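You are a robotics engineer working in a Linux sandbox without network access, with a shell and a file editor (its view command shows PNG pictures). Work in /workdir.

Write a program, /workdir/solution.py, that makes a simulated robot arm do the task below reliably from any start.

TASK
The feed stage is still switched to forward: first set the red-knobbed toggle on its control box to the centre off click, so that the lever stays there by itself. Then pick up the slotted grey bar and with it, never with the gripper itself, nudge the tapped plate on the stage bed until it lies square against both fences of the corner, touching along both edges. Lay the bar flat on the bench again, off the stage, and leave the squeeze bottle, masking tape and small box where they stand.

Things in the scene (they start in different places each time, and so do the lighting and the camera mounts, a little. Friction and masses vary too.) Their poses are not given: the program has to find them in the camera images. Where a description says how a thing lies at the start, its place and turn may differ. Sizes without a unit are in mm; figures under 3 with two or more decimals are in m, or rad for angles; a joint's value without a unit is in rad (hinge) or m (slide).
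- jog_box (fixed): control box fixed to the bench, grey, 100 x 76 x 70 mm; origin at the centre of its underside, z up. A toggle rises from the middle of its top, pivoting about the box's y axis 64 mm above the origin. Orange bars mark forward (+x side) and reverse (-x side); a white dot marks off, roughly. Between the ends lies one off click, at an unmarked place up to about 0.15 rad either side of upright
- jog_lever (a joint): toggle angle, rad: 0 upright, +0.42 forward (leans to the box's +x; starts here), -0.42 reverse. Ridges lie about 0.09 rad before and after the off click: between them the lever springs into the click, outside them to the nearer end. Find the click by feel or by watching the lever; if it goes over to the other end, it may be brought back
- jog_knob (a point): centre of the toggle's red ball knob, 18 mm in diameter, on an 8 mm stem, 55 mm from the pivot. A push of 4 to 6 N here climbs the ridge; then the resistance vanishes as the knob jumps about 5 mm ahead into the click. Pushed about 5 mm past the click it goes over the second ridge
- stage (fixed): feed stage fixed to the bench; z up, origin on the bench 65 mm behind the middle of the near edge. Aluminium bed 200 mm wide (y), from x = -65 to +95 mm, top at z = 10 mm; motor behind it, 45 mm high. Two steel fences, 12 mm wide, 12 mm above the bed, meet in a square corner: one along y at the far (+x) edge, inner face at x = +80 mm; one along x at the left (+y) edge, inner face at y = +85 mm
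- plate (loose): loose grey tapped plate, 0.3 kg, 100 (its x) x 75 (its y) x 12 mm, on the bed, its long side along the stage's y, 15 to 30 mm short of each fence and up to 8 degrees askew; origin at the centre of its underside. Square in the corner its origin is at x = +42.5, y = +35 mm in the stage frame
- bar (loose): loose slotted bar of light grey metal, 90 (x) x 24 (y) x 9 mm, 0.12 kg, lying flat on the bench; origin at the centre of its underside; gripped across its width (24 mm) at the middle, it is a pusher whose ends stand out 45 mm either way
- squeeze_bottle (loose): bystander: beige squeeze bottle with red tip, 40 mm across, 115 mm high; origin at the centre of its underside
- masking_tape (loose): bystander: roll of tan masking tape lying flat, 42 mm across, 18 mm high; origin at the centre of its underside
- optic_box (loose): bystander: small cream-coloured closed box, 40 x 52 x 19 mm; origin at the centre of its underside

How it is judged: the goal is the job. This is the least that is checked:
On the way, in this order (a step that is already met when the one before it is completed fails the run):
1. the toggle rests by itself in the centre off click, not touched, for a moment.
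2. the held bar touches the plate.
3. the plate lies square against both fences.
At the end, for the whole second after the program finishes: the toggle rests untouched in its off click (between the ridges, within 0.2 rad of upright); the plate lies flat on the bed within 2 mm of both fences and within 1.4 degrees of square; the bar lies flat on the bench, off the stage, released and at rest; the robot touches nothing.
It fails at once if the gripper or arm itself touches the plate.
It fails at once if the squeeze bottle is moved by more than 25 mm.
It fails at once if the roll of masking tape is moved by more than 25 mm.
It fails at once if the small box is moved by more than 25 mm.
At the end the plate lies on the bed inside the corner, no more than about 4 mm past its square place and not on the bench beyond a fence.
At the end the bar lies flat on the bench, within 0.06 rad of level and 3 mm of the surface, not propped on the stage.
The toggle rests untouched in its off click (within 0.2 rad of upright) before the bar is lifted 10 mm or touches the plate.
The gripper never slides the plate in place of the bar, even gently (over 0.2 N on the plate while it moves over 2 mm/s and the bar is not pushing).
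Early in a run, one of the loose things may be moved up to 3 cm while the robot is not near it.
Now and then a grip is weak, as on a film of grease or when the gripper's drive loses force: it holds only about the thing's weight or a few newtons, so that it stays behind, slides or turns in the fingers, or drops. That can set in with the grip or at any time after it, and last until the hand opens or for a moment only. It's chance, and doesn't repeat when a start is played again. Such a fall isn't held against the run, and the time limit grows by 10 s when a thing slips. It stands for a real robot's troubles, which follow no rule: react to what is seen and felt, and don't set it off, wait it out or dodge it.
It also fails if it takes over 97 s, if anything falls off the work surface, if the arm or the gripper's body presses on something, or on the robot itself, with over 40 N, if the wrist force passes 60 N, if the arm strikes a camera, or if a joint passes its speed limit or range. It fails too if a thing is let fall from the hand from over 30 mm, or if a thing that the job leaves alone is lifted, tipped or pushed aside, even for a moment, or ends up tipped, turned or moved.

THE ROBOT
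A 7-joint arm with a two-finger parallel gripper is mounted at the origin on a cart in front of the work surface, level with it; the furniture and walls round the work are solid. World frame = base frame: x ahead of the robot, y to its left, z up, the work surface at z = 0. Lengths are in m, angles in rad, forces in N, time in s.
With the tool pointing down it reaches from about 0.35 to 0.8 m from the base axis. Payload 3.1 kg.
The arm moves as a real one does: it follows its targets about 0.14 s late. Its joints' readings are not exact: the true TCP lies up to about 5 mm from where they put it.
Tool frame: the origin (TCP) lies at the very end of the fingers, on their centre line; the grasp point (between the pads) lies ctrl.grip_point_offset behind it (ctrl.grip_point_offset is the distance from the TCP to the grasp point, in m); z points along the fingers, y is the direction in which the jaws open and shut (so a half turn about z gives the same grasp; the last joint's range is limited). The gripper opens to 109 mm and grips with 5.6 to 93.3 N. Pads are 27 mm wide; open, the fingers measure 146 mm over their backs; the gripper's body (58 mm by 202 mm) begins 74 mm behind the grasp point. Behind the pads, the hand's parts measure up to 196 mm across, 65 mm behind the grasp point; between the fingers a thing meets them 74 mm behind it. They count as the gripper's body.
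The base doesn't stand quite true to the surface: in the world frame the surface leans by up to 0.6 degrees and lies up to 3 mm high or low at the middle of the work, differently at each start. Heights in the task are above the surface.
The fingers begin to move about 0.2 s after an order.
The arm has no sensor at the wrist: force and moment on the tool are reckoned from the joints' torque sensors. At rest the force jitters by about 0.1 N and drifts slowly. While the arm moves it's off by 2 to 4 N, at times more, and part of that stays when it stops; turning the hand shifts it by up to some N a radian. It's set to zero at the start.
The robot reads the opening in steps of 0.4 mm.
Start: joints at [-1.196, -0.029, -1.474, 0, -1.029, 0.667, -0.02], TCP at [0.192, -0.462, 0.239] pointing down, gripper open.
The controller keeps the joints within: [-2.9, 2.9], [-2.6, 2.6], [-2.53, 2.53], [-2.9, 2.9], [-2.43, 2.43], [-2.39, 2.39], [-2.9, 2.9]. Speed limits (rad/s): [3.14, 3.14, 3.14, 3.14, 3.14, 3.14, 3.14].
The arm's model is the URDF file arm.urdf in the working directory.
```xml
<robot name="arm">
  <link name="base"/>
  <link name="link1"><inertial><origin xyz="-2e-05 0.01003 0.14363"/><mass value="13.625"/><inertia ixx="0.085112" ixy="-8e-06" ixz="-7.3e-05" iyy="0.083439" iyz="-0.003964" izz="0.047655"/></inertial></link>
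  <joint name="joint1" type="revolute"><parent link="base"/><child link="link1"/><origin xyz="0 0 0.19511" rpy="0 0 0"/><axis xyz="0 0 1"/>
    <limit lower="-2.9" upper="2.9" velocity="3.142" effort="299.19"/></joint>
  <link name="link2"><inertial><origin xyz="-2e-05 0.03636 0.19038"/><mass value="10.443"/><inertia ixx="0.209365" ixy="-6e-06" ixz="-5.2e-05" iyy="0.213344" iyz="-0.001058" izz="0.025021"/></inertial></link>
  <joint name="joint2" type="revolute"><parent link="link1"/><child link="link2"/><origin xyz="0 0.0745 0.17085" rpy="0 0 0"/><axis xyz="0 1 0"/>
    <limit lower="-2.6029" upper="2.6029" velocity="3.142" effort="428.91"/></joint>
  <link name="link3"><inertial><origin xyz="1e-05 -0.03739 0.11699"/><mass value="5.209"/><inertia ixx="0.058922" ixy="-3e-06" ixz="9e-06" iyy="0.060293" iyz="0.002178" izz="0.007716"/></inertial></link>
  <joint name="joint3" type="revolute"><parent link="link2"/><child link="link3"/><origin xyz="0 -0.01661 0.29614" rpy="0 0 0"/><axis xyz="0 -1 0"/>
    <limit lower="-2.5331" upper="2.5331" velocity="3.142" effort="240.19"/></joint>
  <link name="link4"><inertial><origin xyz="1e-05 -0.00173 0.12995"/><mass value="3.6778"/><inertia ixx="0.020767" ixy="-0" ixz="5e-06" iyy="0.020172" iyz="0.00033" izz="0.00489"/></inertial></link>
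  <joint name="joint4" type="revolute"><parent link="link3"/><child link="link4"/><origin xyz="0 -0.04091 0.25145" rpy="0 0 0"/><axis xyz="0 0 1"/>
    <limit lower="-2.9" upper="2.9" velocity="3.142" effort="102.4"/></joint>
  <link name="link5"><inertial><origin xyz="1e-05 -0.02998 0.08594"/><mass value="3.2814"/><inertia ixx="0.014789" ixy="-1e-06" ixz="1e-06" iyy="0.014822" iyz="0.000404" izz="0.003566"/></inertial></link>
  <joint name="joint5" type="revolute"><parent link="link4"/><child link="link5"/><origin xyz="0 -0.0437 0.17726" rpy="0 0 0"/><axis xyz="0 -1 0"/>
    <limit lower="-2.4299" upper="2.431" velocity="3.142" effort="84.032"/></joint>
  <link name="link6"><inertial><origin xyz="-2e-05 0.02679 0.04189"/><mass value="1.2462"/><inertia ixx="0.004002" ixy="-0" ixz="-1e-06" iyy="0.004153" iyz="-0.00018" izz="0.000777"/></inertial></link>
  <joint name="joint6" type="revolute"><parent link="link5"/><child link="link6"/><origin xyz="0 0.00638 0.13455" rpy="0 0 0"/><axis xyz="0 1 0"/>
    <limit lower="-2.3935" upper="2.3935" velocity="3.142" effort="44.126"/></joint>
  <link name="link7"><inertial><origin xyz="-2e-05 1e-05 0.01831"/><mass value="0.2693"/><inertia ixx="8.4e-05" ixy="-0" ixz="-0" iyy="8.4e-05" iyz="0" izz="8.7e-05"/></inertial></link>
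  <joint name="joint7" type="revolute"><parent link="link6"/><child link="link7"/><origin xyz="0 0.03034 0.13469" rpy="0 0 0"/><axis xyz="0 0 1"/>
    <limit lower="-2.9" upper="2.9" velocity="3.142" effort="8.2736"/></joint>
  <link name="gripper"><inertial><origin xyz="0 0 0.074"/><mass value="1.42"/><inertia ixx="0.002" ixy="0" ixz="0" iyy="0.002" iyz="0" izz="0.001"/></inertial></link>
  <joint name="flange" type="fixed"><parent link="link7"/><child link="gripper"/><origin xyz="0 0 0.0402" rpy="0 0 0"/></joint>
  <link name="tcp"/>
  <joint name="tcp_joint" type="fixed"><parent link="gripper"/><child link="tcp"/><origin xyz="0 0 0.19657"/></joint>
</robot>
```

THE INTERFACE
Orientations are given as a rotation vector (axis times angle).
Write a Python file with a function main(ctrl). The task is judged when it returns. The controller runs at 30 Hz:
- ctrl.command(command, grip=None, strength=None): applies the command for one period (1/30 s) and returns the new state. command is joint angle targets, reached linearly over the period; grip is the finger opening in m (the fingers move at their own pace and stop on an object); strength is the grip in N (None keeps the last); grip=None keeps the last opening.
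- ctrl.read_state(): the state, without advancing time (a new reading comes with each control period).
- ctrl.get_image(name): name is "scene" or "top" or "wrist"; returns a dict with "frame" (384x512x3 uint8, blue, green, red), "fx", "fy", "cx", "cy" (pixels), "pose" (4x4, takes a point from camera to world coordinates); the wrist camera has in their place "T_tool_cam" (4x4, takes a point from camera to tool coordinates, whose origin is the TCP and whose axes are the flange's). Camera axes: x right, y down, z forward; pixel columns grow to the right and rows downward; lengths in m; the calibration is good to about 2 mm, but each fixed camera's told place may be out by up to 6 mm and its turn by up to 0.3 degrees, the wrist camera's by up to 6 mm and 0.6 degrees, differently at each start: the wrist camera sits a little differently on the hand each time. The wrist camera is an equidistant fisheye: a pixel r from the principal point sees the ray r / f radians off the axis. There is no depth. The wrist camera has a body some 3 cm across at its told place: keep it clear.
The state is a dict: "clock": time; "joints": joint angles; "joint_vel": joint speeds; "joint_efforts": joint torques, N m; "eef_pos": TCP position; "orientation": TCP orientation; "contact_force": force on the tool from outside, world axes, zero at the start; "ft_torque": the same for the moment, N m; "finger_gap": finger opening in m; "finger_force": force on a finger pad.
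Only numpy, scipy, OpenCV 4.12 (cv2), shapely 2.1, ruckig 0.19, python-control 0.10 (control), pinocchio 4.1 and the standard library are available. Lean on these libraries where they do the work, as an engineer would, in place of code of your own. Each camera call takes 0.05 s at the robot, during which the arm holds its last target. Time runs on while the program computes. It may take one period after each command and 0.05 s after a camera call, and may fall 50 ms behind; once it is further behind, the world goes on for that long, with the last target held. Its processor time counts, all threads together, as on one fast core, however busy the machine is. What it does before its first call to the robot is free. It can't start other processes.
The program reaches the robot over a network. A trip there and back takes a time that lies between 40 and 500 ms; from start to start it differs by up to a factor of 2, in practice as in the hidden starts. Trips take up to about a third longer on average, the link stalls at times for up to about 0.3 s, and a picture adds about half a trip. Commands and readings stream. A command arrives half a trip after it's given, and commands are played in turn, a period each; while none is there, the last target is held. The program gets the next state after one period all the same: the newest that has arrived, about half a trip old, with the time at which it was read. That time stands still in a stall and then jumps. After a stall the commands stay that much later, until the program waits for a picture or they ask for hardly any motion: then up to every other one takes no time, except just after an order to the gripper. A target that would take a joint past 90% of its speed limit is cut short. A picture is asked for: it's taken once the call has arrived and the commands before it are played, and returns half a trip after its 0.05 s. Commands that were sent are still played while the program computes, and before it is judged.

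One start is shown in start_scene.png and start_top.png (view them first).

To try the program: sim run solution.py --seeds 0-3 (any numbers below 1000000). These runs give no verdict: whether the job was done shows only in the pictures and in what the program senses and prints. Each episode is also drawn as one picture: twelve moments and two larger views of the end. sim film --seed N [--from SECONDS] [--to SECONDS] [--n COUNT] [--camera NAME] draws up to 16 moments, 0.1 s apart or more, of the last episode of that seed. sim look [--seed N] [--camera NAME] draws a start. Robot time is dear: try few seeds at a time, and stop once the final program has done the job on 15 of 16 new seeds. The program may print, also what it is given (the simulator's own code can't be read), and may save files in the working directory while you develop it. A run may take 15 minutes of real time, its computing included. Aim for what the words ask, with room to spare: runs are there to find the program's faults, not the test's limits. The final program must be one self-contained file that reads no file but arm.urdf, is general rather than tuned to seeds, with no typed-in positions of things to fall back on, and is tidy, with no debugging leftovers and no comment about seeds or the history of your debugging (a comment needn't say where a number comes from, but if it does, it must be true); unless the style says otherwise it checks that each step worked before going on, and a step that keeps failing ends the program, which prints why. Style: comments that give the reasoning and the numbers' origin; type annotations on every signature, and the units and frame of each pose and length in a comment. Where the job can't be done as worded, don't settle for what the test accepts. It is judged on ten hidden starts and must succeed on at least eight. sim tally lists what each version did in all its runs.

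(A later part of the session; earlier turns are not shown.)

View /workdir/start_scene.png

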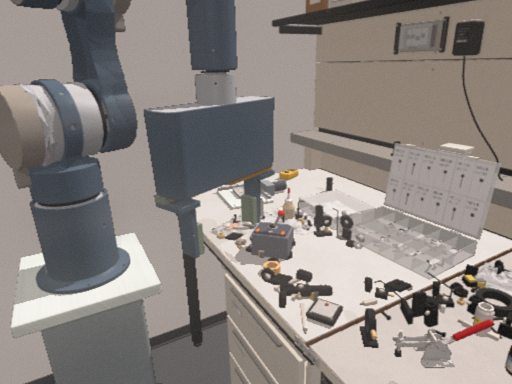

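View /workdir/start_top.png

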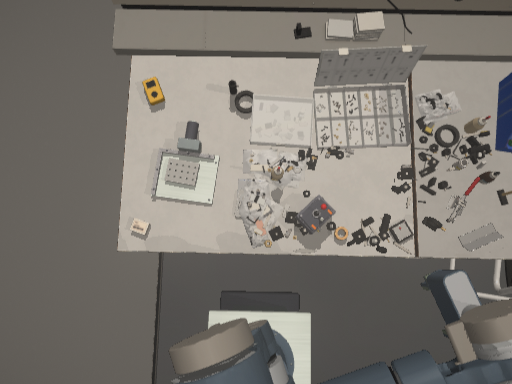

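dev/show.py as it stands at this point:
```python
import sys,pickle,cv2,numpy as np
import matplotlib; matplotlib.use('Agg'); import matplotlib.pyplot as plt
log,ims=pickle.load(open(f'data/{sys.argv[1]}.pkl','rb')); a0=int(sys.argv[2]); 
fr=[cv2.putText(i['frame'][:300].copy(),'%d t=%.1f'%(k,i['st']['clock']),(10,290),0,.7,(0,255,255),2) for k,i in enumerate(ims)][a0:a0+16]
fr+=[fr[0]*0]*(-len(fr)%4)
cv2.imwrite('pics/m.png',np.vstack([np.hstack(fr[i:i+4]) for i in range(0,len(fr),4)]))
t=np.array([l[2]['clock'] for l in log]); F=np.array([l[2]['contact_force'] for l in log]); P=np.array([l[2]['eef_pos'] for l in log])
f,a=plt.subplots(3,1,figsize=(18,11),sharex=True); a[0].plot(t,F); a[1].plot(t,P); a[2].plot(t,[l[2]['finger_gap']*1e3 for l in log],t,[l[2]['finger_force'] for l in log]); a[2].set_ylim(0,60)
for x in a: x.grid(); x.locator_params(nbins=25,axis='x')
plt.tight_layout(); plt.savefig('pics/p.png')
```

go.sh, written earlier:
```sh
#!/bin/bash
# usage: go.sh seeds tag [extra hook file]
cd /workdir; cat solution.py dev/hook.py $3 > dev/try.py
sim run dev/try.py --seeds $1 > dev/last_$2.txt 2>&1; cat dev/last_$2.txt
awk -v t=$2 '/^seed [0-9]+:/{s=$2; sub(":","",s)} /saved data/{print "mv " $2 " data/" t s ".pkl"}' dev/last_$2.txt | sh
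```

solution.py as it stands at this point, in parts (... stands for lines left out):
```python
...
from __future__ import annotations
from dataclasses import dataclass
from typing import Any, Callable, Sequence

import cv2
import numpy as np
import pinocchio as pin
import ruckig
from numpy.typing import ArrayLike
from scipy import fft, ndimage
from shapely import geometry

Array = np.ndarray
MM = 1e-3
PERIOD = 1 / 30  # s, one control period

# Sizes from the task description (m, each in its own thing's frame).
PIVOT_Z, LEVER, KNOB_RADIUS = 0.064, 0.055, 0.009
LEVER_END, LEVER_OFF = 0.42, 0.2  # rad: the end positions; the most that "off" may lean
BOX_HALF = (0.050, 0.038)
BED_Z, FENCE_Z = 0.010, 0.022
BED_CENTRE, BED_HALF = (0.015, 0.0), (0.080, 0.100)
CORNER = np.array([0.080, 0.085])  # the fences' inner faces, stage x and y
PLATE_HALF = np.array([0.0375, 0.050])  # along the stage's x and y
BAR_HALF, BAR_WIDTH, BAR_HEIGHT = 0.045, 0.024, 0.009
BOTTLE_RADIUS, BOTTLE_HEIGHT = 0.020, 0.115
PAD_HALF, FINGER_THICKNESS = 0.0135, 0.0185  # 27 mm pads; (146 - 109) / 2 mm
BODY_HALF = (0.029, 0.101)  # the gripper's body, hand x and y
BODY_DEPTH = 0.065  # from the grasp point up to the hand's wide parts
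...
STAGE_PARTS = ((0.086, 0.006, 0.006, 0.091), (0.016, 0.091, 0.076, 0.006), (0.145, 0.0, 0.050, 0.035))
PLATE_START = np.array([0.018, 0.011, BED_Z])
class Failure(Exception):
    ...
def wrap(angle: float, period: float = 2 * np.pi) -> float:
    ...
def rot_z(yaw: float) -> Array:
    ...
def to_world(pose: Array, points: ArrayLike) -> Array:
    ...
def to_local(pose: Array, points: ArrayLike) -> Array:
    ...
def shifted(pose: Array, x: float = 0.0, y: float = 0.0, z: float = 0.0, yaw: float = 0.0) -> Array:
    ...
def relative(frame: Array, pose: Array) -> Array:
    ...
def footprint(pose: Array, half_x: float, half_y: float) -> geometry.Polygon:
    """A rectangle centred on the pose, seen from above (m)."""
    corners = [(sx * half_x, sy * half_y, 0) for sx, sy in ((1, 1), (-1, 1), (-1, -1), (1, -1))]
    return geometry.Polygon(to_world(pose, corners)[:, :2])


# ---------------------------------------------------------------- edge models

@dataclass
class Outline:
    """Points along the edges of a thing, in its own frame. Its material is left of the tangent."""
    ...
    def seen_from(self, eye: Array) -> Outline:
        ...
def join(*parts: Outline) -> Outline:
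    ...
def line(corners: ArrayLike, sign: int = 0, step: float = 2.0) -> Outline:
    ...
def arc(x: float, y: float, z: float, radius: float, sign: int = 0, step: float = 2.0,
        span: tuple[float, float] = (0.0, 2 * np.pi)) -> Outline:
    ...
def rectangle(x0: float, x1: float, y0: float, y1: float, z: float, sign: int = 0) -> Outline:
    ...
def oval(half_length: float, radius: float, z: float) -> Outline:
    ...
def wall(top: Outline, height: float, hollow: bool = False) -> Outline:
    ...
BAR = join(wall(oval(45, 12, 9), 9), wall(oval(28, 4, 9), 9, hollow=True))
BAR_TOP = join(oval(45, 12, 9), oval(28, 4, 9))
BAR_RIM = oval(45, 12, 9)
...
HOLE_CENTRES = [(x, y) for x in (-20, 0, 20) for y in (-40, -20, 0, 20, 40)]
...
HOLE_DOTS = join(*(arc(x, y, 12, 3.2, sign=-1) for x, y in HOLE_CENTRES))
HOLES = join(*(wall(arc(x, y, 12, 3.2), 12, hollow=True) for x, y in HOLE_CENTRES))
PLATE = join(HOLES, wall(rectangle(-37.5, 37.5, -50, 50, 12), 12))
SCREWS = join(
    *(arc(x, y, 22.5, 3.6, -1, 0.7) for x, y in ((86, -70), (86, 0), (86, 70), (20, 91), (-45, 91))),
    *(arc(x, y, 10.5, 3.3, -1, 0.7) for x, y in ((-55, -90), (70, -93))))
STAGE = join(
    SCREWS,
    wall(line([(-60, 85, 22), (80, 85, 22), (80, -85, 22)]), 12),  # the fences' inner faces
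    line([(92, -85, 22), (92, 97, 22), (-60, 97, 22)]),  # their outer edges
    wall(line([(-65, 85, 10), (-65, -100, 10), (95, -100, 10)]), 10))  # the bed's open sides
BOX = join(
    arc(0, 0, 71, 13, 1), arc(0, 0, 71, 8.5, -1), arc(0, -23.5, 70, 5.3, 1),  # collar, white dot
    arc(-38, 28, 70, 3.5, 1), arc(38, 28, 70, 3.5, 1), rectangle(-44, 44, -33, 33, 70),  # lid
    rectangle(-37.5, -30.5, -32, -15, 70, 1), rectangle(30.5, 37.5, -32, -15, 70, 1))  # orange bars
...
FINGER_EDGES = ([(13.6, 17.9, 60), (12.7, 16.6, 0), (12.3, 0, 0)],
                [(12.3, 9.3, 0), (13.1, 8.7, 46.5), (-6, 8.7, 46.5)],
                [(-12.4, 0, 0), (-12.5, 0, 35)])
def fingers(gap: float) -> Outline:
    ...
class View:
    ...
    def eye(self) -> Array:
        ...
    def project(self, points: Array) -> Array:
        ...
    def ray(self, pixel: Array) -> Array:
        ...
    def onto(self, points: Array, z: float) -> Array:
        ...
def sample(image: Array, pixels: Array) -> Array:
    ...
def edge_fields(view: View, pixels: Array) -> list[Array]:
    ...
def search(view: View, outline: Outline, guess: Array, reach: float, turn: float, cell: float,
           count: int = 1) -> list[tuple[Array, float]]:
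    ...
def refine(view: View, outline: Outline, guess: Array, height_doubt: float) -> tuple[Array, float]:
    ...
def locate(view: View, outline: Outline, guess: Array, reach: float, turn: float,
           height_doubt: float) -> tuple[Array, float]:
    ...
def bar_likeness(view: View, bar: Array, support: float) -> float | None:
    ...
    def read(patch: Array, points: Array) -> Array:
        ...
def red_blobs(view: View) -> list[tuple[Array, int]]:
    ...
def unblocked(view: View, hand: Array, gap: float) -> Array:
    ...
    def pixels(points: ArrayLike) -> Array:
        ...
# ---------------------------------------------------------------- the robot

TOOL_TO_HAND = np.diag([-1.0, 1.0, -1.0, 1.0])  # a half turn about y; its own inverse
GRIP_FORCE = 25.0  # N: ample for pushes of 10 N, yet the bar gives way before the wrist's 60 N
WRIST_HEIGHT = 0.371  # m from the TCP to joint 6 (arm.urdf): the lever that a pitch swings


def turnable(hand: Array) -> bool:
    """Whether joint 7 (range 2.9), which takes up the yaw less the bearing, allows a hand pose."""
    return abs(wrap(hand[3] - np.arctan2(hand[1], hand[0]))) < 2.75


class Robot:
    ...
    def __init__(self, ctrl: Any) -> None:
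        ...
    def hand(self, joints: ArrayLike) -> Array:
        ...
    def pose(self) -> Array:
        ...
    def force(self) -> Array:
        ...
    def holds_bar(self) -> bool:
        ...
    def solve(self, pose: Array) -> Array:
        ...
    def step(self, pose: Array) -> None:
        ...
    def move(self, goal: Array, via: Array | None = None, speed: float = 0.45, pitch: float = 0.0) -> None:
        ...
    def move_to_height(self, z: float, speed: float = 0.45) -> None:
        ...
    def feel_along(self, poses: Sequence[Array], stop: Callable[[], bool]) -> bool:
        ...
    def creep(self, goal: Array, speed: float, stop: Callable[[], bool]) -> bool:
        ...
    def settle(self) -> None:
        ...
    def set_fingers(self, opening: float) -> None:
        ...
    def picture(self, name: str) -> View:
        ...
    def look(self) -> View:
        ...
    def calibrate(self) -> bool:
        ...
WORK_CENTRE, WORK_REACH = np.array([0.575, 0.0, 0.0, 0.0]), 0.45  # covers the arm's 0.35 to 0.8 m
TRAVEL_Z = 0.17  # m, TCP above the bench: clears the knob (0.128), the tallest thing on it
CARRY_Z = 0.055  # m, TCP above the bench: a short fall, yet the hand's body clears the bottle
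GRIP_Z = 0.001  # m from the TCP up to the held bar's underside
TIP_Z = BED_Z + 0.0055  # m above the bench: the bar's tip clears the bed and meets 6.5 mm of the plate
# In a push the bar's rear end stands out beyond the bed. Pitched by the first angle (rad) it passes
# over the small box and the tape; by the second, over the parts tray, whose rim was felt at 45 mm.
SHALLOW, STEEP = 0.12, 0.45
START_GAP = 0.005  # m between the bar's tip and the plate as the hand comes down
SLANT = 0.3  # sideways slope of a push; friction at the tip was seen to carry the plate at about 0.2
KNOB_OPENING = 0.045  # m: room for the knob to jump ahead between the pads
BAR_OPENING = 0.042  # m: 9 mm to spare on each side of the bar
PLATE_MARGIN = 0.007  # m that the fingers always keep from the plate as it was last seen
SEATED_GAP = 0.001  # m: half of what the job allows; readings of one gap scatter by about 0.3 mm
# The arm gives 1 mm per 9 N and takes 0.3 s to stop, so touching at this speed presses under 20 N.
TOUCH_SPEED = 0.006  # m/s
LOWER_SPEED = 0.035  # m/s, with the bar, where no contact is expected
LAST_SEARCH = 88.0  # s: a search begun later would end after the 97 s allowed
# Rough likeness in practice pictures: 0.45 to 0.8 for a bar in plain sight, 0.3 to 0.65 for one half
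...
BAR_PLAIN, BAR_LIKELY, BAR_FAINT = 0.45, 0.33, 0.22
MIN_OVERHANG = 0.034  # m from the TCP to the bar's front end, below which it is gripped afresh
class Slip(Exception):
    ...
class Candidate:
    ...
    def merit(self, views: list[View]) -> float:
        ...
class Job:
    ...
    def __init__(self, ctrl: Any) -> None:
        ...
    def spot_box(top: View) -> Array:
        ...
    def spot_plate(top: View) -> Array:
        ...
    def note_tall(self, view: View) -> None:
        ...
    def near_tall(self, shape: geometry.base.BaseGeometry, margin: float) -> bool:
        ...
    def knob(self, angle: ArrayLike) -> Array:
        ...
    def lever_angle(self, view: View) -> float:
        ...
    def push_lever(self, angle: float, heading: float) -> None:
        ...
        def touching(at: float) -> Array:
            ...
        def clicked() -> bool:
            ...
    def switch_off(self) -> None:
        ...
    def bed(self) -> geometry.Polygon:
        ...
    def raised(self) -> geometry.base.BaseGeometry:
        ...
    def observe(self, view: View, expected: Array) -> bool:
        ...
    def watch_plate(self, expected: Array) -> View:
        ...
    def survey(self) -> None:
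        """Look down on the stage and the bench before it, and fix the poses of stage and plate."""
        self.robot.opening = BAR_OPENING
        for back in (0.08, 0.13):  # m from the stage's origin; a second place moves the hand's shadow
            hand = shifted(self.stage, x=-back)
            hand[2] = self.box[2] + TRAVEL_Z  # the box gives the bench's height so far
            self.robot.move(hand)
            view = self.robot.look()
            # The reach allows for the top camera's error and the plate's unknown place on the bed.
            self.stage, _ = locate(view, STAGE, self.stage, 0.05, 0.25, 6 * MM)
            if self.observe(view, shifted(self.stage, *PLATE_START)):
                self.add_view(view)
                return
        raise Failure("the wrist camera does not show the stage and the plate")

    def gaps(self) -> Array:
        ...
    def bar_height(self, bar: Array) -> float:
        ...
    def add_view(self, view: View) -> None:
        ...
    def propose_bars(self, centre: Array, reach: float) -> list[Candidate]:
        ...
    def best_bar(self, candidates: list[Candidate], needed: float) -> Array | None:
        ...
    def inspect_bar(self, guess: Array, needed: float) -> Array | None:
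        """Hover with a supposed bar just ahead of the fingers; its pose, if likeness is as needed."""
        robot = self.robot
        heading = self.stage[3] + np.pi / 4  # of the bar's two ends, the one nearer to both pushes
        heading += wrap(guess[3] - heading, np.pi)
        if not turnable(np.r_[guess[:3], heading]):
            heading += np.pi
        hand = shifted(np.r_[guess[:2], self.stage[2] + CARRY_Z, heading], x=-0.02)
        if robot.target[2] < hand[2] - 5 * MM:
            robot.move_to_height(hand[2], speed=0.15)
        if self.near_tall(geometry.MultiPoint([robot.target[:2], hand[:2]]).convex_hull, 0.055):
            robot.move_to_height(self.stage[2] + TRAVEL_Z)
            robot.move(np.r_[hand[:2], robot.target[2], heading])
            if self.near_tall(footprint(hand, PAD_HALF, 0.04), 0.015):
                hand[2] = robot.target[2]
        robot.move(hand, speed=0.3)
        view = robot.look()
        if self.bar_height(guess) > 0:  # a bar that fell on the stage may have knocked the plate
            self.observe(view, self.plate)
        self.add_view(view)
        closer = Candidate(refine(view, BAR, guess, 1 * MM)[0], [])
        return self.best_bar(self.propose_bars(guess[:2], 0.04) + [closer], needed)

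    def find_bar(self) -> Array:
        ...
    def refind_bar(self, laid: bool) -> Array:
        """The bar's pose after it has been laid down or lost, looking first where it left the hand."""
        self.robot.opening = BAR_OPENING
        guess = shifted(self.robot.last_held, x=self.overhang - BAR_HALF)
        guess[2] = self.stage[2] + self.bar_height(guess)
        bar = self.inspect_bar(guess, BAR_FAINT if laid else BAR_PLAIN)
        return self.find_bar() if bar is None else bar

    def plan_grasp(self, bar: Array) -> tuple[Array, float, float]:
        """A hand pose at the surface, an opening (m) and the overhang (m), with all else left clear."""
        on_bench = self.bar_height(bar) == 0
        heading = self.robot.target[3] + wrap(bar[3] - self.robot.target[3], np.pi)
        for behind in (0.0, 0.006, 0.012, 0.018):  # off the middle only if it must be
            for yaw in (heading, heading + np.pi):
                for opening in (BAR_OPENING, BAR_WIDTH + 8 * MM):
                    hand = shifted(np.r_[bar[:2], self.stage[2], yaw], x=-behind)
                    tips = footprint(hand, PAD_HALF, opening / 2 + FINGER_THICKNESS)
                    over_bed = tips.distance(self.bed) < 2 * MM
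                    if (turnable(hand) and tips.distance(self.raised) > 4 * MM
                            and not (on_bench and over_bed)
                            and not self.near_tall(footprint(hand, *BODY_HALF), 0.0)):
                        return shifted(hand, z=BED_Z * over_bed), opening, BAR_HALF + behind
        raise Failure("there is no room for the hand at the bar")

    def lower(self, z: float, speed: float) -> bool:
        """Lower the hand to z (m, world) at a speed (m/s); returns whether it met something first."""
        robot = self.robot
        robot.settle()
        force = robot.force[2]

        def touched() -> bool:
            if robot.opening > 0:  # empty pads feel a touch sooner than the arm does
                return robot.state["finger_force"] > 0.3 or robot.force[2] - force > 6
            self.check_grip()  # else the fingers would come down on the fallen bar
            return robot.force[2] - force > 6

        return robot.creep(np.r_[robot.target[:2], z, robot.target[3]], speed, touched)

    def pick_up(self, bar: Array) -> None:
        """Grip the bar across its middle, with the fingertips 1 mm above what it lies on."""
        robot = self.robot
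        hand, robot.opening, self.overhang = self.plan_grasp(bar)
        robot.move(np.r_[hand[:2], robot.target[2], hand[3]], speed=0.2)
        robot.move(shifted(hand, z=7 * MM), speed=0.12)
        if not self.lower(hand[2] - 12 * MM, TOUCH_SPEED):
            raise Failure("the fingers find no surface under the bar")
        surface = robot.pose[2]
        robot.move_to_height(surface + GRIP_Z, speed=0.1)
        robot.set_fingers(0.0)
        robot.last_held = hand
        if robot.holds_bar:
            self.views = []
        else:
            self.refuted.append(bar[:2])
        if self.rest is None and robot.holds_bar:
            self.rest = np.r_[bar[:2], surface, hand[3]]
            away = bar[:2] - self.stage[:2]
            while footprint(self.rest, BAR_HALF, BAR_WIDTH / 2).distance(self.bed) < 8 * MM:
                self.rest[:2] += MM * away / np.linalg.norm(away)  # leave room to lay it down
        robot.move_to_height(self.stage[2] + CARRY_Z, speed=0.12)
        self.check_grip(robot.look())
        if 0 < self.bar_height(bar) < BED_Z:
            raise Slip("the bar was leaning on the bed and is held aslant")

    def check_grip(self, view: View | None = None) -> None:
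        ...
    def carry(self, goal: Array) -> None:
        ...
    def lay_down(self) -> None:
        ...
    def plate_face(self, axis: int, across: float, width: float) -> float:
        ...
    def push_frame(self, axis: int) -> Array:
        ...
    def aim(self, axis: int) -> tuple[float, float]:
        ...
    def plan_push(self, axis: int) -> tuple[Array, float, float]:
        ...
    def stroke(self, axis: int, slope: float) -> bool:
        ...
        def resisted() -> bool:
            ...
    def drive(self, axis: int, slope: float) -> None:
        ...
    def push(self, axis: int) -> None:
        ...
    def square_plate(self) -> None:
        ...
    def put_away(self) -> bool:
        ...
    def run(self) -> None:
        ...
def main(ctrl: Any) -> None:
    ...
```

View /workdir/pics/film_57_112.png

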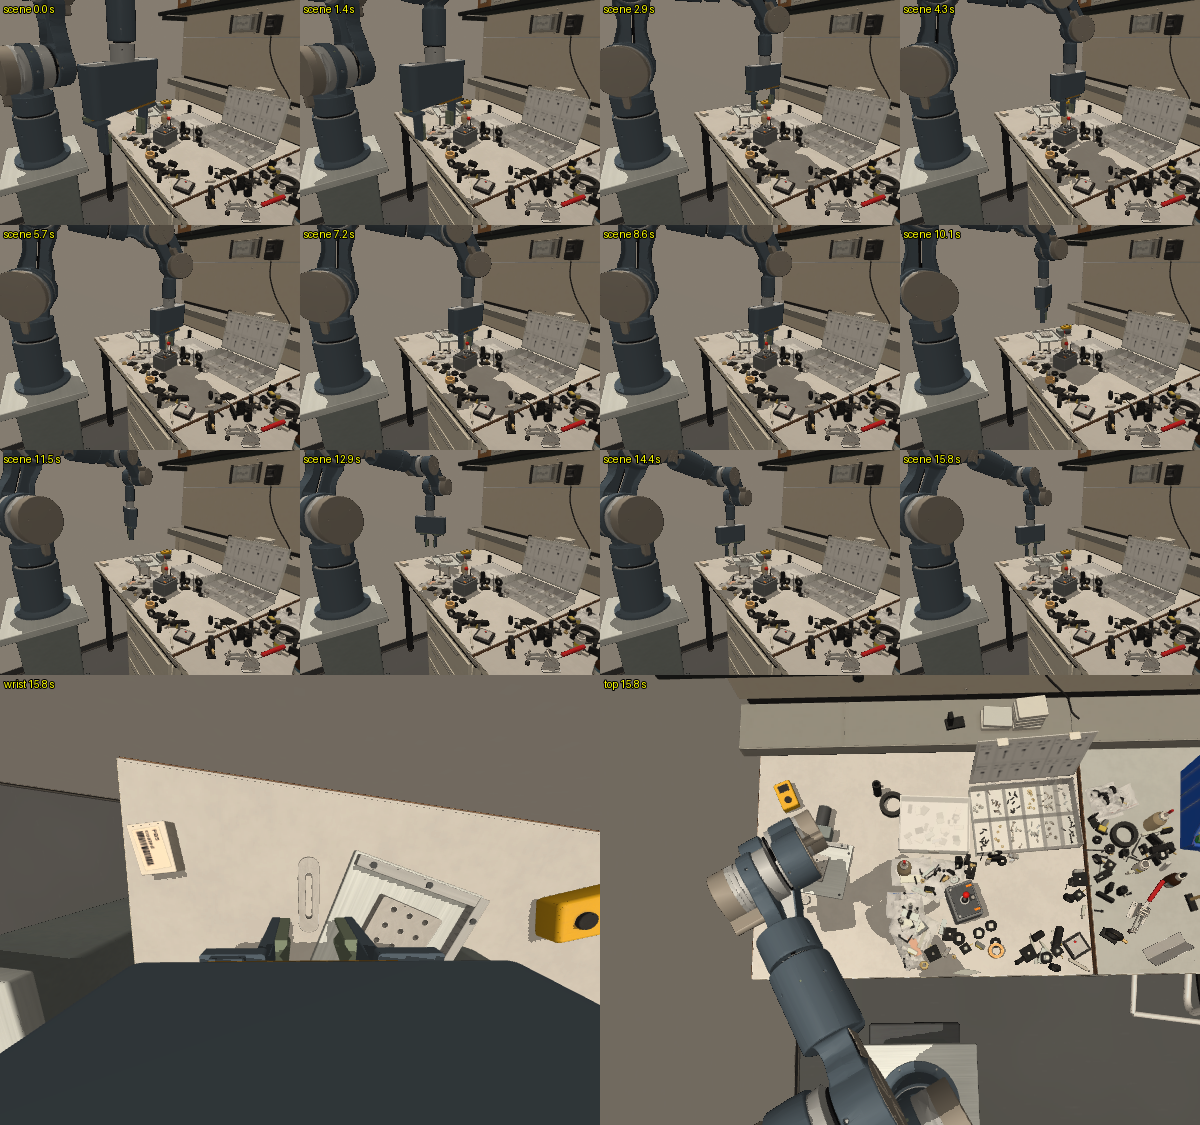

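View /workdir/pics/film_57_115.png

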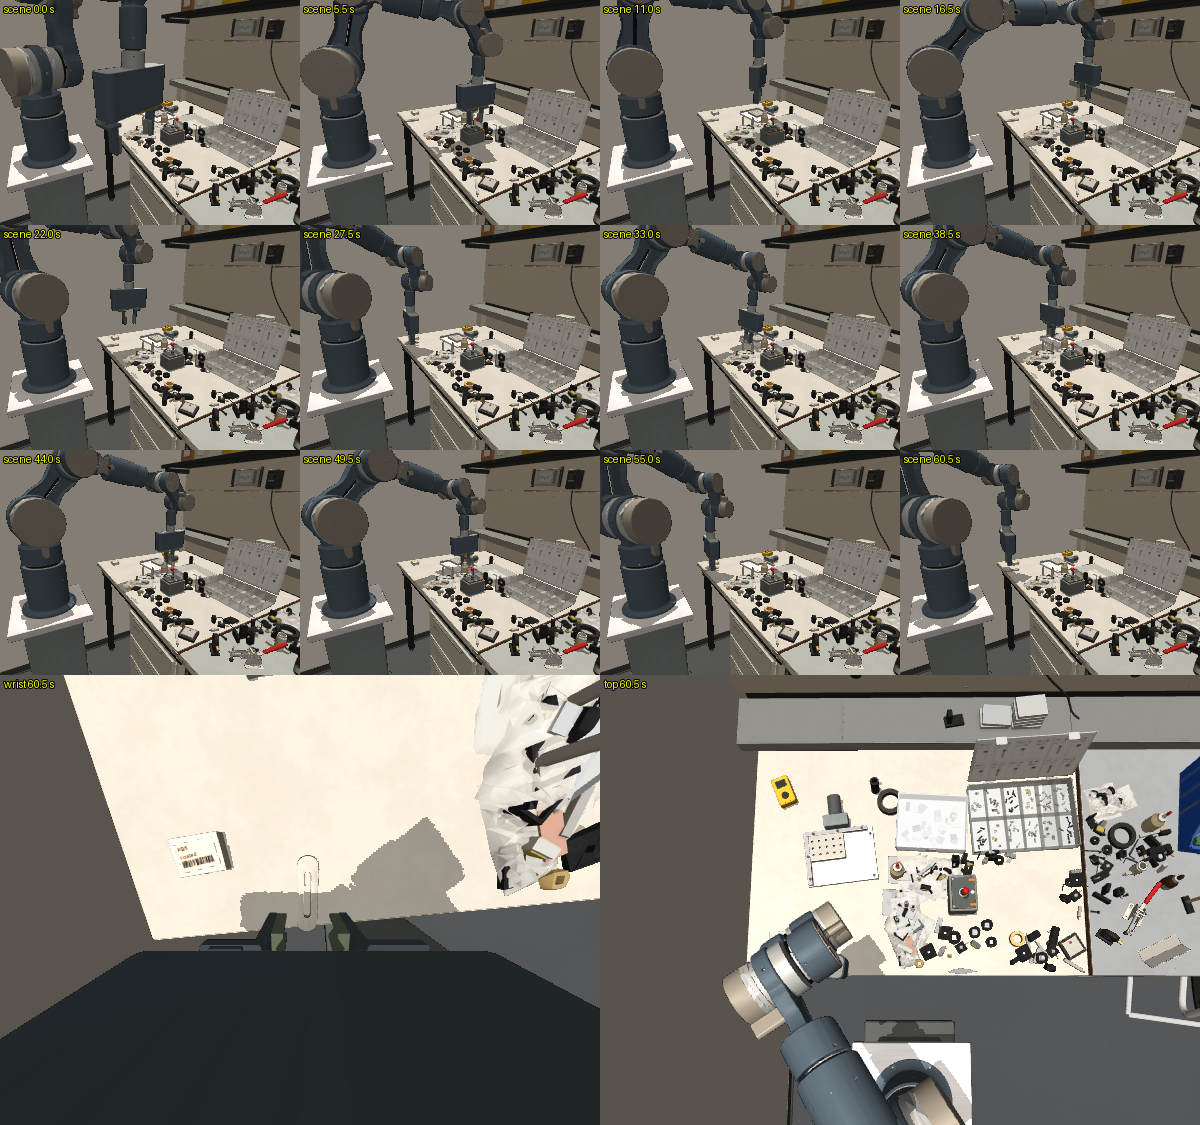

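```bash
cd /workdir && python - <<'EOF'
s=open('solution.py').read()
def rep(a,b):
    global s
    assert s.count(a)==1,(s.count(a),a)
    s=s.replace(a,b)
rep("from shapely import geometry\n","from shapely import geometry, ops\n")
rep('''    def plan_grasp(self, bar: Array) -> tuple[Array, float, float]:
        """A hand pose at the surface, an opening (m) and the overhang (m), with all else left clear."""
''','''    def plan_grasp(self, bar: Array) -> tuple[Array, float, float] | None:
        """A hand pose at the surface, an opening (m) and the overhang (m); None if there is no room."""
''')
rep('''BAR_HALF + behind
        raise Failure("there is no room for the hand at the bar")
''','''BAR_HALF + behind
        return None
''')
rep('''    def pick_up(self, bar: Array) -> None:
        """Grip the bar across its middle, with the fingertips 1 mm above what it lies on."""
        robot = self.robot
        hand, robot.opening, self.overhang = self.plan_grasp(bar)
        robot.move(np.r_[hand[:2], robot.target[2], hand[3]], speed=0.2)
        robot.move(shifted(hand, z=7 * MM), speed=0.12)
        if not self.lower(hand[2] - 12 * MM, TOUCH_SPEED):
            raise Failure("the fingers find no surface under the bar")
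        surface = robot.pose[2]
''','''    def touch_down(self, hand: Array) -> None:
        """Bring the empty fingertips down on a surface that is expected at a hand pose."""
        robot = self.robot
        robot.move(np.r_[hand[:2], robot.target[2], hand[3]], speed=0.2)
        robot.move(shifted(hand, z=7 * MM), speed=0.12)
        if not self.lower(hand[2] - 12 * MM, TOUCH_SPEED):
            raise Failure("the fingers find no surface at the bar")

    def drag_clear(self, bar: Array) -> Array:
        """Press on a bar that lies too close to the stage to be gripped, and draw it away; its new pose.

        The touch leaves some 10 N on the bar, and the pads hold on it better than it holds on the bench.
        """
        robot = self.robot
        obstacle = self.bed if self.bar_height(bar) == 0 else self.raised
        away = bar[:2] - ops.nearest_points(obstacle, geometry.Point(bar[:2]))[0].coords[0]
        away = np.r_[away / (np.linalg.norm(away) + 1e-9), 0, 0]
        drag = 0.025 * away  # room for a finger even if the bar touched the stage
        heading = robot.target[3] + wrap(bar[3] - robot.target[3], np.pi)
        hand = np.r_[bar[:2], bar[2] + BAR_HEIGHT, heading] + 8 * MM * away
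        robot.opening = 4 * MM  # just apart, so that the pads feel only the bar
        if (footprint(hand, PAD_HALF, robot.opening / 2 + FINGER_THICKNESS).distance(obstacle) < 2 * MM
                or footprint(bar + drag, BAR_HALF, BAR_WIDTH / 2).intersects(self.raised)
                or any(self.near_tall(footprint(at, *BODY_HALF), 0.0) for at in (hand, hand + drag))):
            raise Failure("there is no room for the hand at the bar")
        self.touch_down(hand)
        robot.settle()
        force = robot.force
        robot.creep(robot.target + drag, 20 * MM, lambda: np.linalg.norm(robot.force - force) > 20)
        robot.move_to_height(self.stage[2] + CARRY_Z, speed=0.15)
        robot.opening, self.views = BAR_OPENING, []
        moved = self.inspect_bar(bar + drag, BAR_FAINT)
        return self.find_bar() if moved is None else moved

    def pick_up(self, bar: Array) -> None:
        """Grip the bar across its middle, with the fingertips just above what it lies on."""
        robot, drags = self.robot, 0
        while (grasp := self.plan_grasp(bar)) is None:
            if drags == 2:
                raise Failure("the bar cannot be drawn clear of the stage")
            bar, drags = self.drag_clear(bar), drags + 1
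        hand, robot.opening, self.overhang = grasp
        self.touch_down(hand)
        surface = robot.pose[2]
''')
rep('''            self.rest = np.r_[bar[:2], surface, hand[3]]
            away = bar[:2] - self.stage[:2]
            while footprint(self.rest, BAR_HALF, BAR_WIDTH / 2).distance(self.bed) < 8 * MM:
                self.rest[:2] += MM * away / np.linalg.norm(away)  # leave room to lay it down
''','''            # It will go back here, or a little further out, so that the fingers have room to open.
            tips = footprint(hand, PAD_HALF, BAR_OPENING / 2 + FINGER_THICKNESS)
            room = tips.union(footprint(bar, BAR_HALF, BAR_WIDTH / 2)).distance(self.bed)
            away = bar[:2] - ops.nearest_points(self.bed, geometry.Point(bar[:2]))[0].coords[0]
            place = bar[:2] + max(8 * MM - room, 0.0) * away / np.linalg.norm(away)
            self.rest = np.r_[place, surface, hand[3]]
''')
open('solution.py','w').write(s)
EOF
sed -n '/def pick_up/,/def check_grip/p' solution.py
```

```text
    def pick_up(self, bar: Array) -> None:
        """Grip the bar across its middle, with the fingertips just above what it lies on."""
        robot, drags = self.robot, 0
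        while (grasp := self.plan_grasp(bar)) is None:
            if drags == 2:
                raise Failure("the bar cannot be drawn clear of the stage")
            bar, drags = self.drag_clear(bar), drags + 1
        hand, robot.opening, self.overhang = grasp
        self.touch_down(hand)
        surface = robot.pose[2]
        robot.move_to_height(surface + GRIP_Z, speed=0.1)
        robot.set_fingers(0.0)
        robot.last_held = hand
        if robot.holds_bar:
            self.views = []
        else:
            self.refuted.append(bar[:2])
        if self.rest is None and robot.holds_bar:
            # It will go back here, or a little further out, so that the fingers have room to open.
            tips = footprint(hand, PAD_HALF, BAR_OPENING / 2 + FINGER_THICKNESS)
            room = tips.union(footprint(bar, BAR_HALF, BAR_WIDTH / 2)).distance(self.bed)
            away = bar[:2] - ops.nearest_points(self.bed, geometry.Point(bar[:2]))[0].coords[0]
            place = bar[:2] + max(8 * MM - room, 0.0) * away / np.linalg.norm(away)
            self.rest = np.r_[place, surface, hand[3]]
        robot.move_to_height(self.stage[2] + CARRY_Z, speed=0.12)
        self.check_grip(robot.look())
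        if 0 < self.bar_height(bar) < BED_Z:
            raise Slip("the bar was leaning on the bed and is held aslant")

    def check_grip(self, view: View | None = None) -> None:
```

```bash
cd /workdir && python - <<'EOF'
s=open('solution.py').read()
def rep(a,b):
    global s
    assert s.count(a)==1,(s.count(a),a)
    s=s.replace(a,b)
rep('''    return geometry.Polygon(to_world(pose, corners)[:, :2])
''','''    return geometry.Polygon(to_world(pose, corners)[:, :2])


def away_from(shape: geometry.base.BaseGeometry, pose: Array) -> Array:
    """The level change of pose, 1 m long, that leads straight away from a shape (m, from above)."""
    away = pose[:2] - ops.nearest_points(shape, geometry.Point(pose[:2]))[0].coords[0]
    return np.r_[away / (np.linalg.norm(away) + 1e-9), 0, 0]
''')
rep('''        away = bar[:2] - ops.nearest_points(obstacle, geometry.Point(bar[:2]))[0].coords[0]
        away = np.r_[away / (np.linalg.norm(away) + 1e-9), 0, 0]
''','''        away = away_from(obstacle, bar)
''')
rep('''            away = bar[:2] - ops.nearest_points(self.bed, geometry.Point(bar[:2]))[0].coords[0]
            place = bar[:2] + max(8 * MM - room, 0.0) * away / np.linalg.norm(away)
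            self.rest = np.r_[place, surface, hand[3]]
''','''            self.rest = np.r_[bar[:2], surface, hand[3]] + max(8 * MM - room, 0.0) * away_from(self.bed, bar)
''')
rep('''        hand = np.r_[bar[:2], bar[2] + BAR_HEIGHT, heading] + 8 * MM * away
''','''        hand = np.r_[bar[:2], bar[2] + BAR_HEIGHT, heading] + 9 * MM * away  # flush with its near side
''')
open('solution.py','w').write(s)
EOF
awk 'length>110{print FILENAME": "FNR": "length}' solution.py
cat > dev/drag.py <<'EOF'

_d = Job.drag_clear
def _drag(self, bar):
    print('  drag t %.1f' % self.robot.state['clock'], relative(self.stage, bar)); r = _d(self, bar); print('  after t %.1f' % self.robot.state['clock'], relative(self.stage, r)); return r
Job.drag_clear = _drag
EOF
dev/go.sh 112 P dev/drag.py && python dev/show.py P112 3
```

View /workdir/pics/p.png

```text
seed 112: ran (57.16 s, 2.26 s of it while the program computed)
  peaks (forces smoothed over 0.04 s; joint_speed as a share of its limit): {'wrist_N': 12.58, 'joint_speed': 0.54}
  printed:
    toggle off at +0.10 rad
      drag t 14.2 [-0.0967  0.0341 -0.0001 -1.2274]
      after t 21.4 [-0.1206  0.0363  0.001  -1.2251]
    done: the plate is 0.2 and -0.2 mm from the fences, the bar on the bench
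    saved data/run_232448088.pkl
seed 112 drawn, picture: /workdir/pics/film_58_112.png
1 run
```

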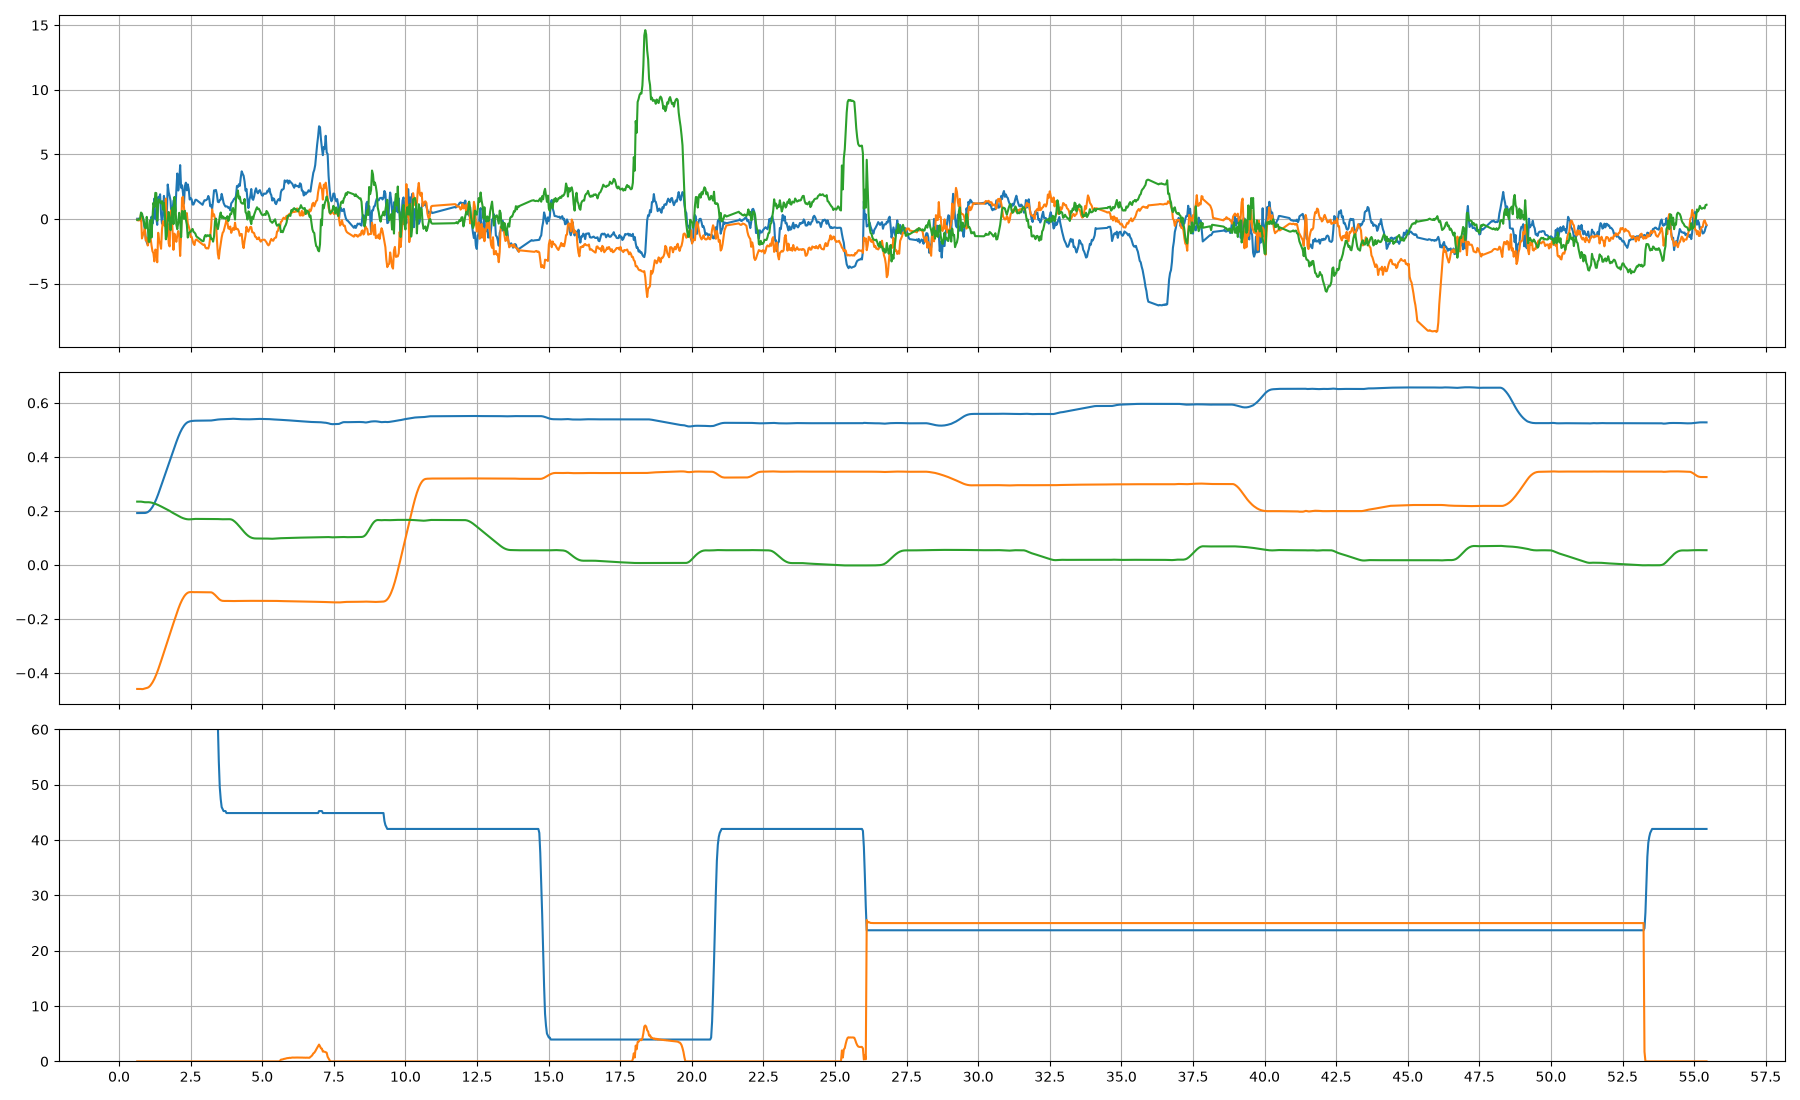

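```bash
cd /workdir && python - <<'EOF'
s=open('solution.py').read()
def rep(a,b):
    global s
    assert s.count(a)==1,(s.count(a),a)
    s=s.replace(a,b)
rep("+ 9 * MM * away  # flush with its near side","+ 11 * MM * away  # one finger on its middle")
rep('''BAR_OPENING = 0.042  # m: 9 mm to spare on each side of the bar
''','''LOOK_OPENING = 0.042  # m: the bar and the bench beside it show between the fingers
BAR_OPENING = 0.034  # m: 5 mm to spare on each side, and no more, as a bystander may lie close by
''')
rep('''        self.robot.opening = BAR_OPENING
        for back''','''        self.robot.opening = LOOK_OPENING
        for back''')
rep('''        self.robot.opening = BAR_OPENING
        guess =''','''        guess =''')
rep('''        robot.opening, self.views = BAR_OPENING, []
''','''        self.views = []
''')
rep('''        robot = self.robot
        heading = self.stage[3] + np.pi / 4''','''        robot = self.robot
        robot.opening = LOOK_OPENING
        heading = self.stage[3] + np.pi / 4''')
a=s.index("    def plan_grasp("); b=s.index("    def lower(")
s=s[:a]+'''    def plan_grasp(self, bar: Array) -> tuple[Array, float] | None:
        """A hand pose at the surface and the bar's overhang (m) from it; None if there is no room."""
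        on_bench = self.bar_height(bar) == 0
        heading = self.robot.target[3] + wrap(bar[3] - self.robot.target[3], np.pi)
        for behind in (0.0, 0.006, 0.012, 0.018):  # off the middle only if it must be
            for yaw in (heading, heading + np.pi):
                hand = shifted(np.r_[bar[:2], self.stage[2], yaw], x=-behind)
                tips = fingertips(hand, BAR_OPENING)
                over_bed = tips.distance(self.bed) < 2 * MM
                if (turnable(hand) and tips.distance(self.raised) > 4 * MM and not (on_bench and over_bed)
                        and not self.near_tall(footprint(hand, *BODY_HALF), 0.0)):
                    return shifted(hand, z=BED_Z * over_bed), BAR_HALF + behind
        return None

'''+s[b:]
rep('''        hand, robot.opening, self.overhang = grasp
''','''        hand, self.overhang = grasp
        robot.opening = BAR_OPENING
''')
rep("footprint(hand, PAD_HALF, robot.opening / 2 + FINGER_THICKNESS).distance(obstacle)","fingertips(hand, robot.opening).distance(obstacle)")
rep('''            tips = footprint(hand, PAD_HALF, BAR_OPENING / 2 + FINGER_THICKNESS)
            room = tips.union(footprint(bar, BAR_HALF, BAR_WIDTH / 2)).distance(self.bed)
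''','''            room = self.bed.distance(fingertips(hand, BAR_OPENING) | footprint(bar, BAR_HALF, BAR_WIDTH / 2))
''')
rep("self.near_tall(footprint(hand, PAD_HALF, 0.04), 0.015)","self.near_tall(fingertips(hand, LOOK_OPENING), 0.015)")
rep('''def turnable(''','''def fingertips(hand: Array, opening: float) -> geometry.Polygon:
    """What the fingers span at a hand pose and an opening (m), seen from above."""
    return footprint(hand, PAD_HALF, opening / 2 + FINGER_THICKNESS)


def turnable(''')
open('solution.py','w').write(s)
EOF
awk 'length>110{print FILENAME": "FNR": "length}' solution.py; grep -n "OPENING" solution.py; sed -n '/def inspect_bar/,/# -* pushing/p' solution.py
```

```text
592:KNOB_OPENING = 0.045  # m: room for the knob to jump ahead between the pads
593:LOOK_OPENING = 0.042  # m: the bar and the bench beside it show between the fingers
594:BAR_OPENING = 0.034  # m: 5 mm to spare on each side, and no more, as a bystander may lie close by
699:            offset = [side * (KNOB_RADIUS - KNOB_OPENING / 2), 0, -self.grip_depth]
711:        robot.opening = KNOB_OPENING
788:        self.robot.opening = LOOK_OPENING
850:        robot.opening = LOOK_OPENING
861:            if self.near_tall(fingertips(hand, LOOK_OPENING), 0.015):
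911:                tips = fingertips(hand, BAR_OPENING)
973:        robot.opening = BAR_OPENING
985:            room = self.bed.distance(fingertips(hand, BAR_OPENING) | footprint(bar, BAR_HALF, BAR_WIDTH / 2))
1030:        robot.set_fingers(BAR_OPENING)
    def inspect_bar(self, guess: Array, needed: float) -> Array | None:
        """Hover with a supposed bar just ahead of the fingers; its pose, if likeness is as needed."""
        robot = self.robot
        robot.opening = LOOK_OPENING
        heading = self.stage[3] + np.pi / 4  # of the bar's two ends, the one nearer to both pushes
        heading += wrap(guess[3] - heading, np.pi)
        if not turnable(np.r_[guess[:3], heading]):
            heading += np.pi
        hand = shifted(np.r_[guess[:2], self.stage[2] + CARRY_Z, heading], x=-0.02)
        if robot.target[2] < hand[2] - 5 * MM:
            robot.move_to_height(hand[2], speed=0.15)
        if self.near_tall(geometry.MultiPoint([robot.target[:2], hand[:2]]).convex_hull, 0.055):
            robot.move_to_height(self.stage[2] + TRAVEL_Z)
            robot.move(np.r_[hand[:2], robot.target[2], heading])
            if self.near_tall(fingertips(hand, LOOK_OPENING), 0.015):
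                hand[2] = robot.target[2]
        robot.move(hand, speed=0.3)
        view = robot.look()
        if self.bar_height(guess) > 0:  # a bar that fell on the stage may have knocked the plate
            self.observe(view, self.plate)
        self.add_view(view)
        closer = Candidate(refine(view, BAR, guess, 1 * MM)[0], [])
        return self.best_bar(self.propose_bars(guess[:2], 0.04) + [closer], needed)

    def find_bar(self) -> Array:
        """Search the newest picture, then the bench from the stage outward; confirm from close by."""
        robot = self.robot
        front = shifted(self.stage, -0.19, -0.03, TRAVEL_Z)
        front[0] = max(front[0], 0.36)  # no nearer to the base than the arm reaches
        # Tiles over the arm's reach, with the hand turned, so that its shadow falls differently.
        tiles = [np.array([x, y, front[2], np.pi / 2]) for x in (0.45, 0.65) for y in (-0.35, -0.1, 0.15)]
        tiles.sort(key=lambda tile: np.linalg.norm(tile[:2] - front[:2]))
        candidates: list[Candidate] = []
        for place in [None, front] + tiles:
            if robot.state["clock"] > LAST_SEARCH:
                break
            if place is not None:
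                robot.move_to_height(place[2])
                robot.move(place)
                self.add_view(robot.look())
            centre = to_world(robot.target, [0.03, 0, 0])[:2]  # the middle of what the hand leaves in view
            candidates += self.propose_bars(centre, 0.7 * (self.views[-1].eye[2] - self.stage[2]))
            guess = self.best_bar(candidates, BAR_PLAIN if place is None else BAR_LIKELY)
            if guess is not None:  # a doubtful one has had to wait for a second picture
                bar = self.inspect_bar(guess, BAR_LIKELY)
                if bar is not None:
                    return bar
                self.refuted.append(guess[:2])
        raise Failure("the bar is nowhere to be seen")

    def refind_bar(self, laid: bool) -> Array:
        """The bar's pose after it has been laid down or lost, looking first where it left the hand."""
        guess = shifted(self.robot.last_held, x=self.overhang - BAR_HALF)
        guess[2] = self.stage[2] + self.bar_height(guess)
        bar = self.inspect_bar(guess, BAR_FAINT if laid else BAR_PLAIN)
        return self.find_bar() if bar is None else bar

    def plan_grasp(self, bar: Array) -> tuple[Array, float] | None:
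        """A hand pose at the surface and the bar's overhang (m) from it; None if there is no room."""
        on_bench = self.bar_height(bar) == 0
        heading = self.robot.target[3] + wrap(bar[3] - self.robot.target[3], np.pi)
        for behind in (0.0, 0.006, 0.012, 0.018):  # off the middle only if it must be
            for yaw in (heading, heading + np.pi):
                hand = shifted(np.r_[bar[:2], self.stage[2], yaw], x=-behind)
                tips = fingertips(hand, BAR_OPENING)
                over_bed = tips.distance(self.bed) < 2 * MM
                if (turnable(hand) and tips.distance(self.raised) > 4 * MM and not (on_bench and over_bed)
                        and not self.near_tall(footprint(hand, *BODY_HALF), 0.0)):
                    return shifted(hand, z=BED_Z * over_bed), BAR_HALF + behind
        return None

    def lower(self, z: float, speed: float) -> bool:
        """Lower the hand to z (m, world) at a speed (m/s); returns whether it met something first."""
        robot = self.robot
        robot.settle()
        force = robot.force[2]

        def touched() -> bool:
            if robot.opening > 0:  # empty pads feel a touch sooner than the arm does
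                return robot.state["finger_force"] > 0.3 or robot.force[2] - force > 6
            self.check_grip()  # else the fingers would come down on the fallen bar
            return robot.force[2] - force > 6

        return robot.creep(np.r_[robot.target[:2], z, robot.target[3]], speed, touched)

    def touch_down(self, hand: Array) -> None:
        """Bring the empty fingertips down on a surface that is expected at a hand pose."""
        robot = self.robot
        robot.move(np.r_[hand[:2], robot.target[2], hand[3]], speed=0.2)
        robot.move(shifted(hand, z=7 * MM), speed=0.12)
        if not self.lower(hand[2] - 12 * MM, TOUCH_SPEED):
            raise Failure("the fingers find no surface at the bar")

    def drag_clear(self, bar: Array) -> Array:
        """Press on a bar that lies too close to the stage to be gripped, and draw it away; its new pose.

        The touch leaves some 10 N on the bar, and the pads hold on it better than it holds on the bench.
        """
        robot = self.robot
        obstacle = self.bed if self.bar_height(bar) == 0 else self.raised
        away = away_from(obstacle, bar)
        drag = 0.025 * away  # room for a finger even if the bar touched the stage
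        heading = robot.target[3] + wrap(bar[3] - robot.target[3], np.pi)
        hand = np.r_[bar[:2], bar[2] + BAR_HEIGHT, heading] + 11 * MM * away  # one finger on its middle
        robot.opening = 4 * MM  # just apart, so that the pads feel only the bar
        if (fingertips(hand, robot.opening).distance(obstacle) < 2 * MM
                or footprint(bar + drag, BAR_HALF, BAR_WIDTH / 2).intersects(self.raised)
                or any(self.near_tall(footprint(at, *BODY_HALF), 0.0) for at in (hand, hand + drag))):
            raise Failure("there is no room for the hand at the bar")
        self.touch_down(hand)
        robot.settle()
        force = robot.force
        robot.creep(robot.target + drag, 20 * MM, lambda: np.linalg.norm(robot.force - force) > 20)
        robot.move_to_height(self.stage[2] + CARRY_Z, speed=0.15)
        self.views = []
        moved = self.inspect_bar(bar + drag, BAR_FAINT)
        return self.find_bar() if moved is None else moved

    def pick_up(self, bar: Array) -> None:
        """Grip the bar across its middle, with the fingertips just above what it lies on."""
        robot, drags = self.robot, 0
        while (grasp := self.plan_grasp(bar)) is None:
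            if drags == 2:
                raise Failure("the bar cannot be drawn clear of the stage")
            bar, drags = self.drag_clear(bar), drags + 1
        hand, self.overhang = grasp
        robot.opening = BAR_OPENING
        self.touch_down(hand)
        surface = robot.pose[2]
        robot.move_to_height(surface + GRIP_Z, speed=0.1)
        robot.set_fingers(0.0)
        robot.last_held = hand
        if robot.holds_bar:
            self.views = []
        else:
            self.refuted.append(bar[:2])
        if self.rest is None and robot.holds_bar:
            # It will go back here, or a little further out, so that the fingers have room to open.
            room = self.bed.distance(fingertips(hand, BAR_OPENING) | footprint(bar, BAR_HALF, BAR_WIDTH / 2))
            self.rest = np.r_[bar[:2], surface, hand[3]] + max(8 * MM - room, 0.0) * away_from(self.bed, bar)
        robot.move_to_height(self.stage[2] + CARRY_Z, speed=0.12)
        self.check_grip(robot.look())
        if 0 < self.bar_height(bar) < BED_Z:
            raise Slip("the bar was leaning on the bed and is held aslant")

    def check_grip(self, view: View | None = None) -> None:
        """Raise Slip unless the bar is between the pads and stands out far enough ahead."""
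        if not self.robot.holds_bar:
            raise Slip("the bar is not in the hand")
        if view is not None:
            hand = self.robot.pose
            believed = shifted(hand, x=self.overhang - BAR_HALF, z=-GRIP_Z)
            seen, support = locate(view, BAR, believed, 0.025, 0.0, 0.5 * MM)
            # In the hand's shadow the bar's end is faint: only a clearly better fit overrules.
            if support > refine(view, BAR, believed, 0.5 * MM)[1] + 0.1:
                self.overhang = BAR_HALF + relative(hand, seen)[0]
            if self.overhang < MIN_OVERHANG:
                raise Slip("the bar has slid back in the fingers")

    def carry(self, goal: Array) -> None:
        """Take the bar to above a hand pose, round the plate, so that it cannot fall onto it."""
        robot = self.robot
        middle = (robot.target[:2] + goal[:2]) / 2
        outward = middle - self.plate[:2]
        via = self.plate[:2] + outward * max(1.0, 0.16 / np.linalg.norm(outward))
        swept = geometry.MultiPoint([robot.target[:2], (via + middle) / 2, goal[:2]]).convex_hull
        z = self.stage[2] + (TRAVEL_Z if self.near_tall(swept, BAR_HALF + 0.015) else CARRY_Z)
        if robot.target[2] < z - 0.01:
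            robot.move_to_height(z, speed=0.15)
        self.check_grip()
        robot.move(np.r_[goal[:2], z, goal[3]], via, speed=0.3)
        if z > self.stage[2] + CARRY_Z:
            robot.move_to_height(self.stage[2] + CARRY_Z, speed=0.2)
        self.check_grip()

    def lay_down(self) -> None:
        """Put the bar back where it first lay, let go and rise."""
        robot = self.robot
        hand = shifted(self.rest, x=BAR_HALF - self.overhang)
        self.carry(hand)
        if self.lower(hand[2] + BED_Z, LOWER_SPEED):  # an end hangs low: ease off and go on gently
            robot.move_to_height(robot.pose[2] + 3 * MM, speed=0.1)
        self.lower(hand[2] + 0.5 * MM, TOUCH_SPEED)
        robot.set_fingers(BAR_OPENING)
        robot.move_to_height(self.stage[2] + CARRY_Z, speed=0.15)

    # ------------------------------------------------------------ pushing
```

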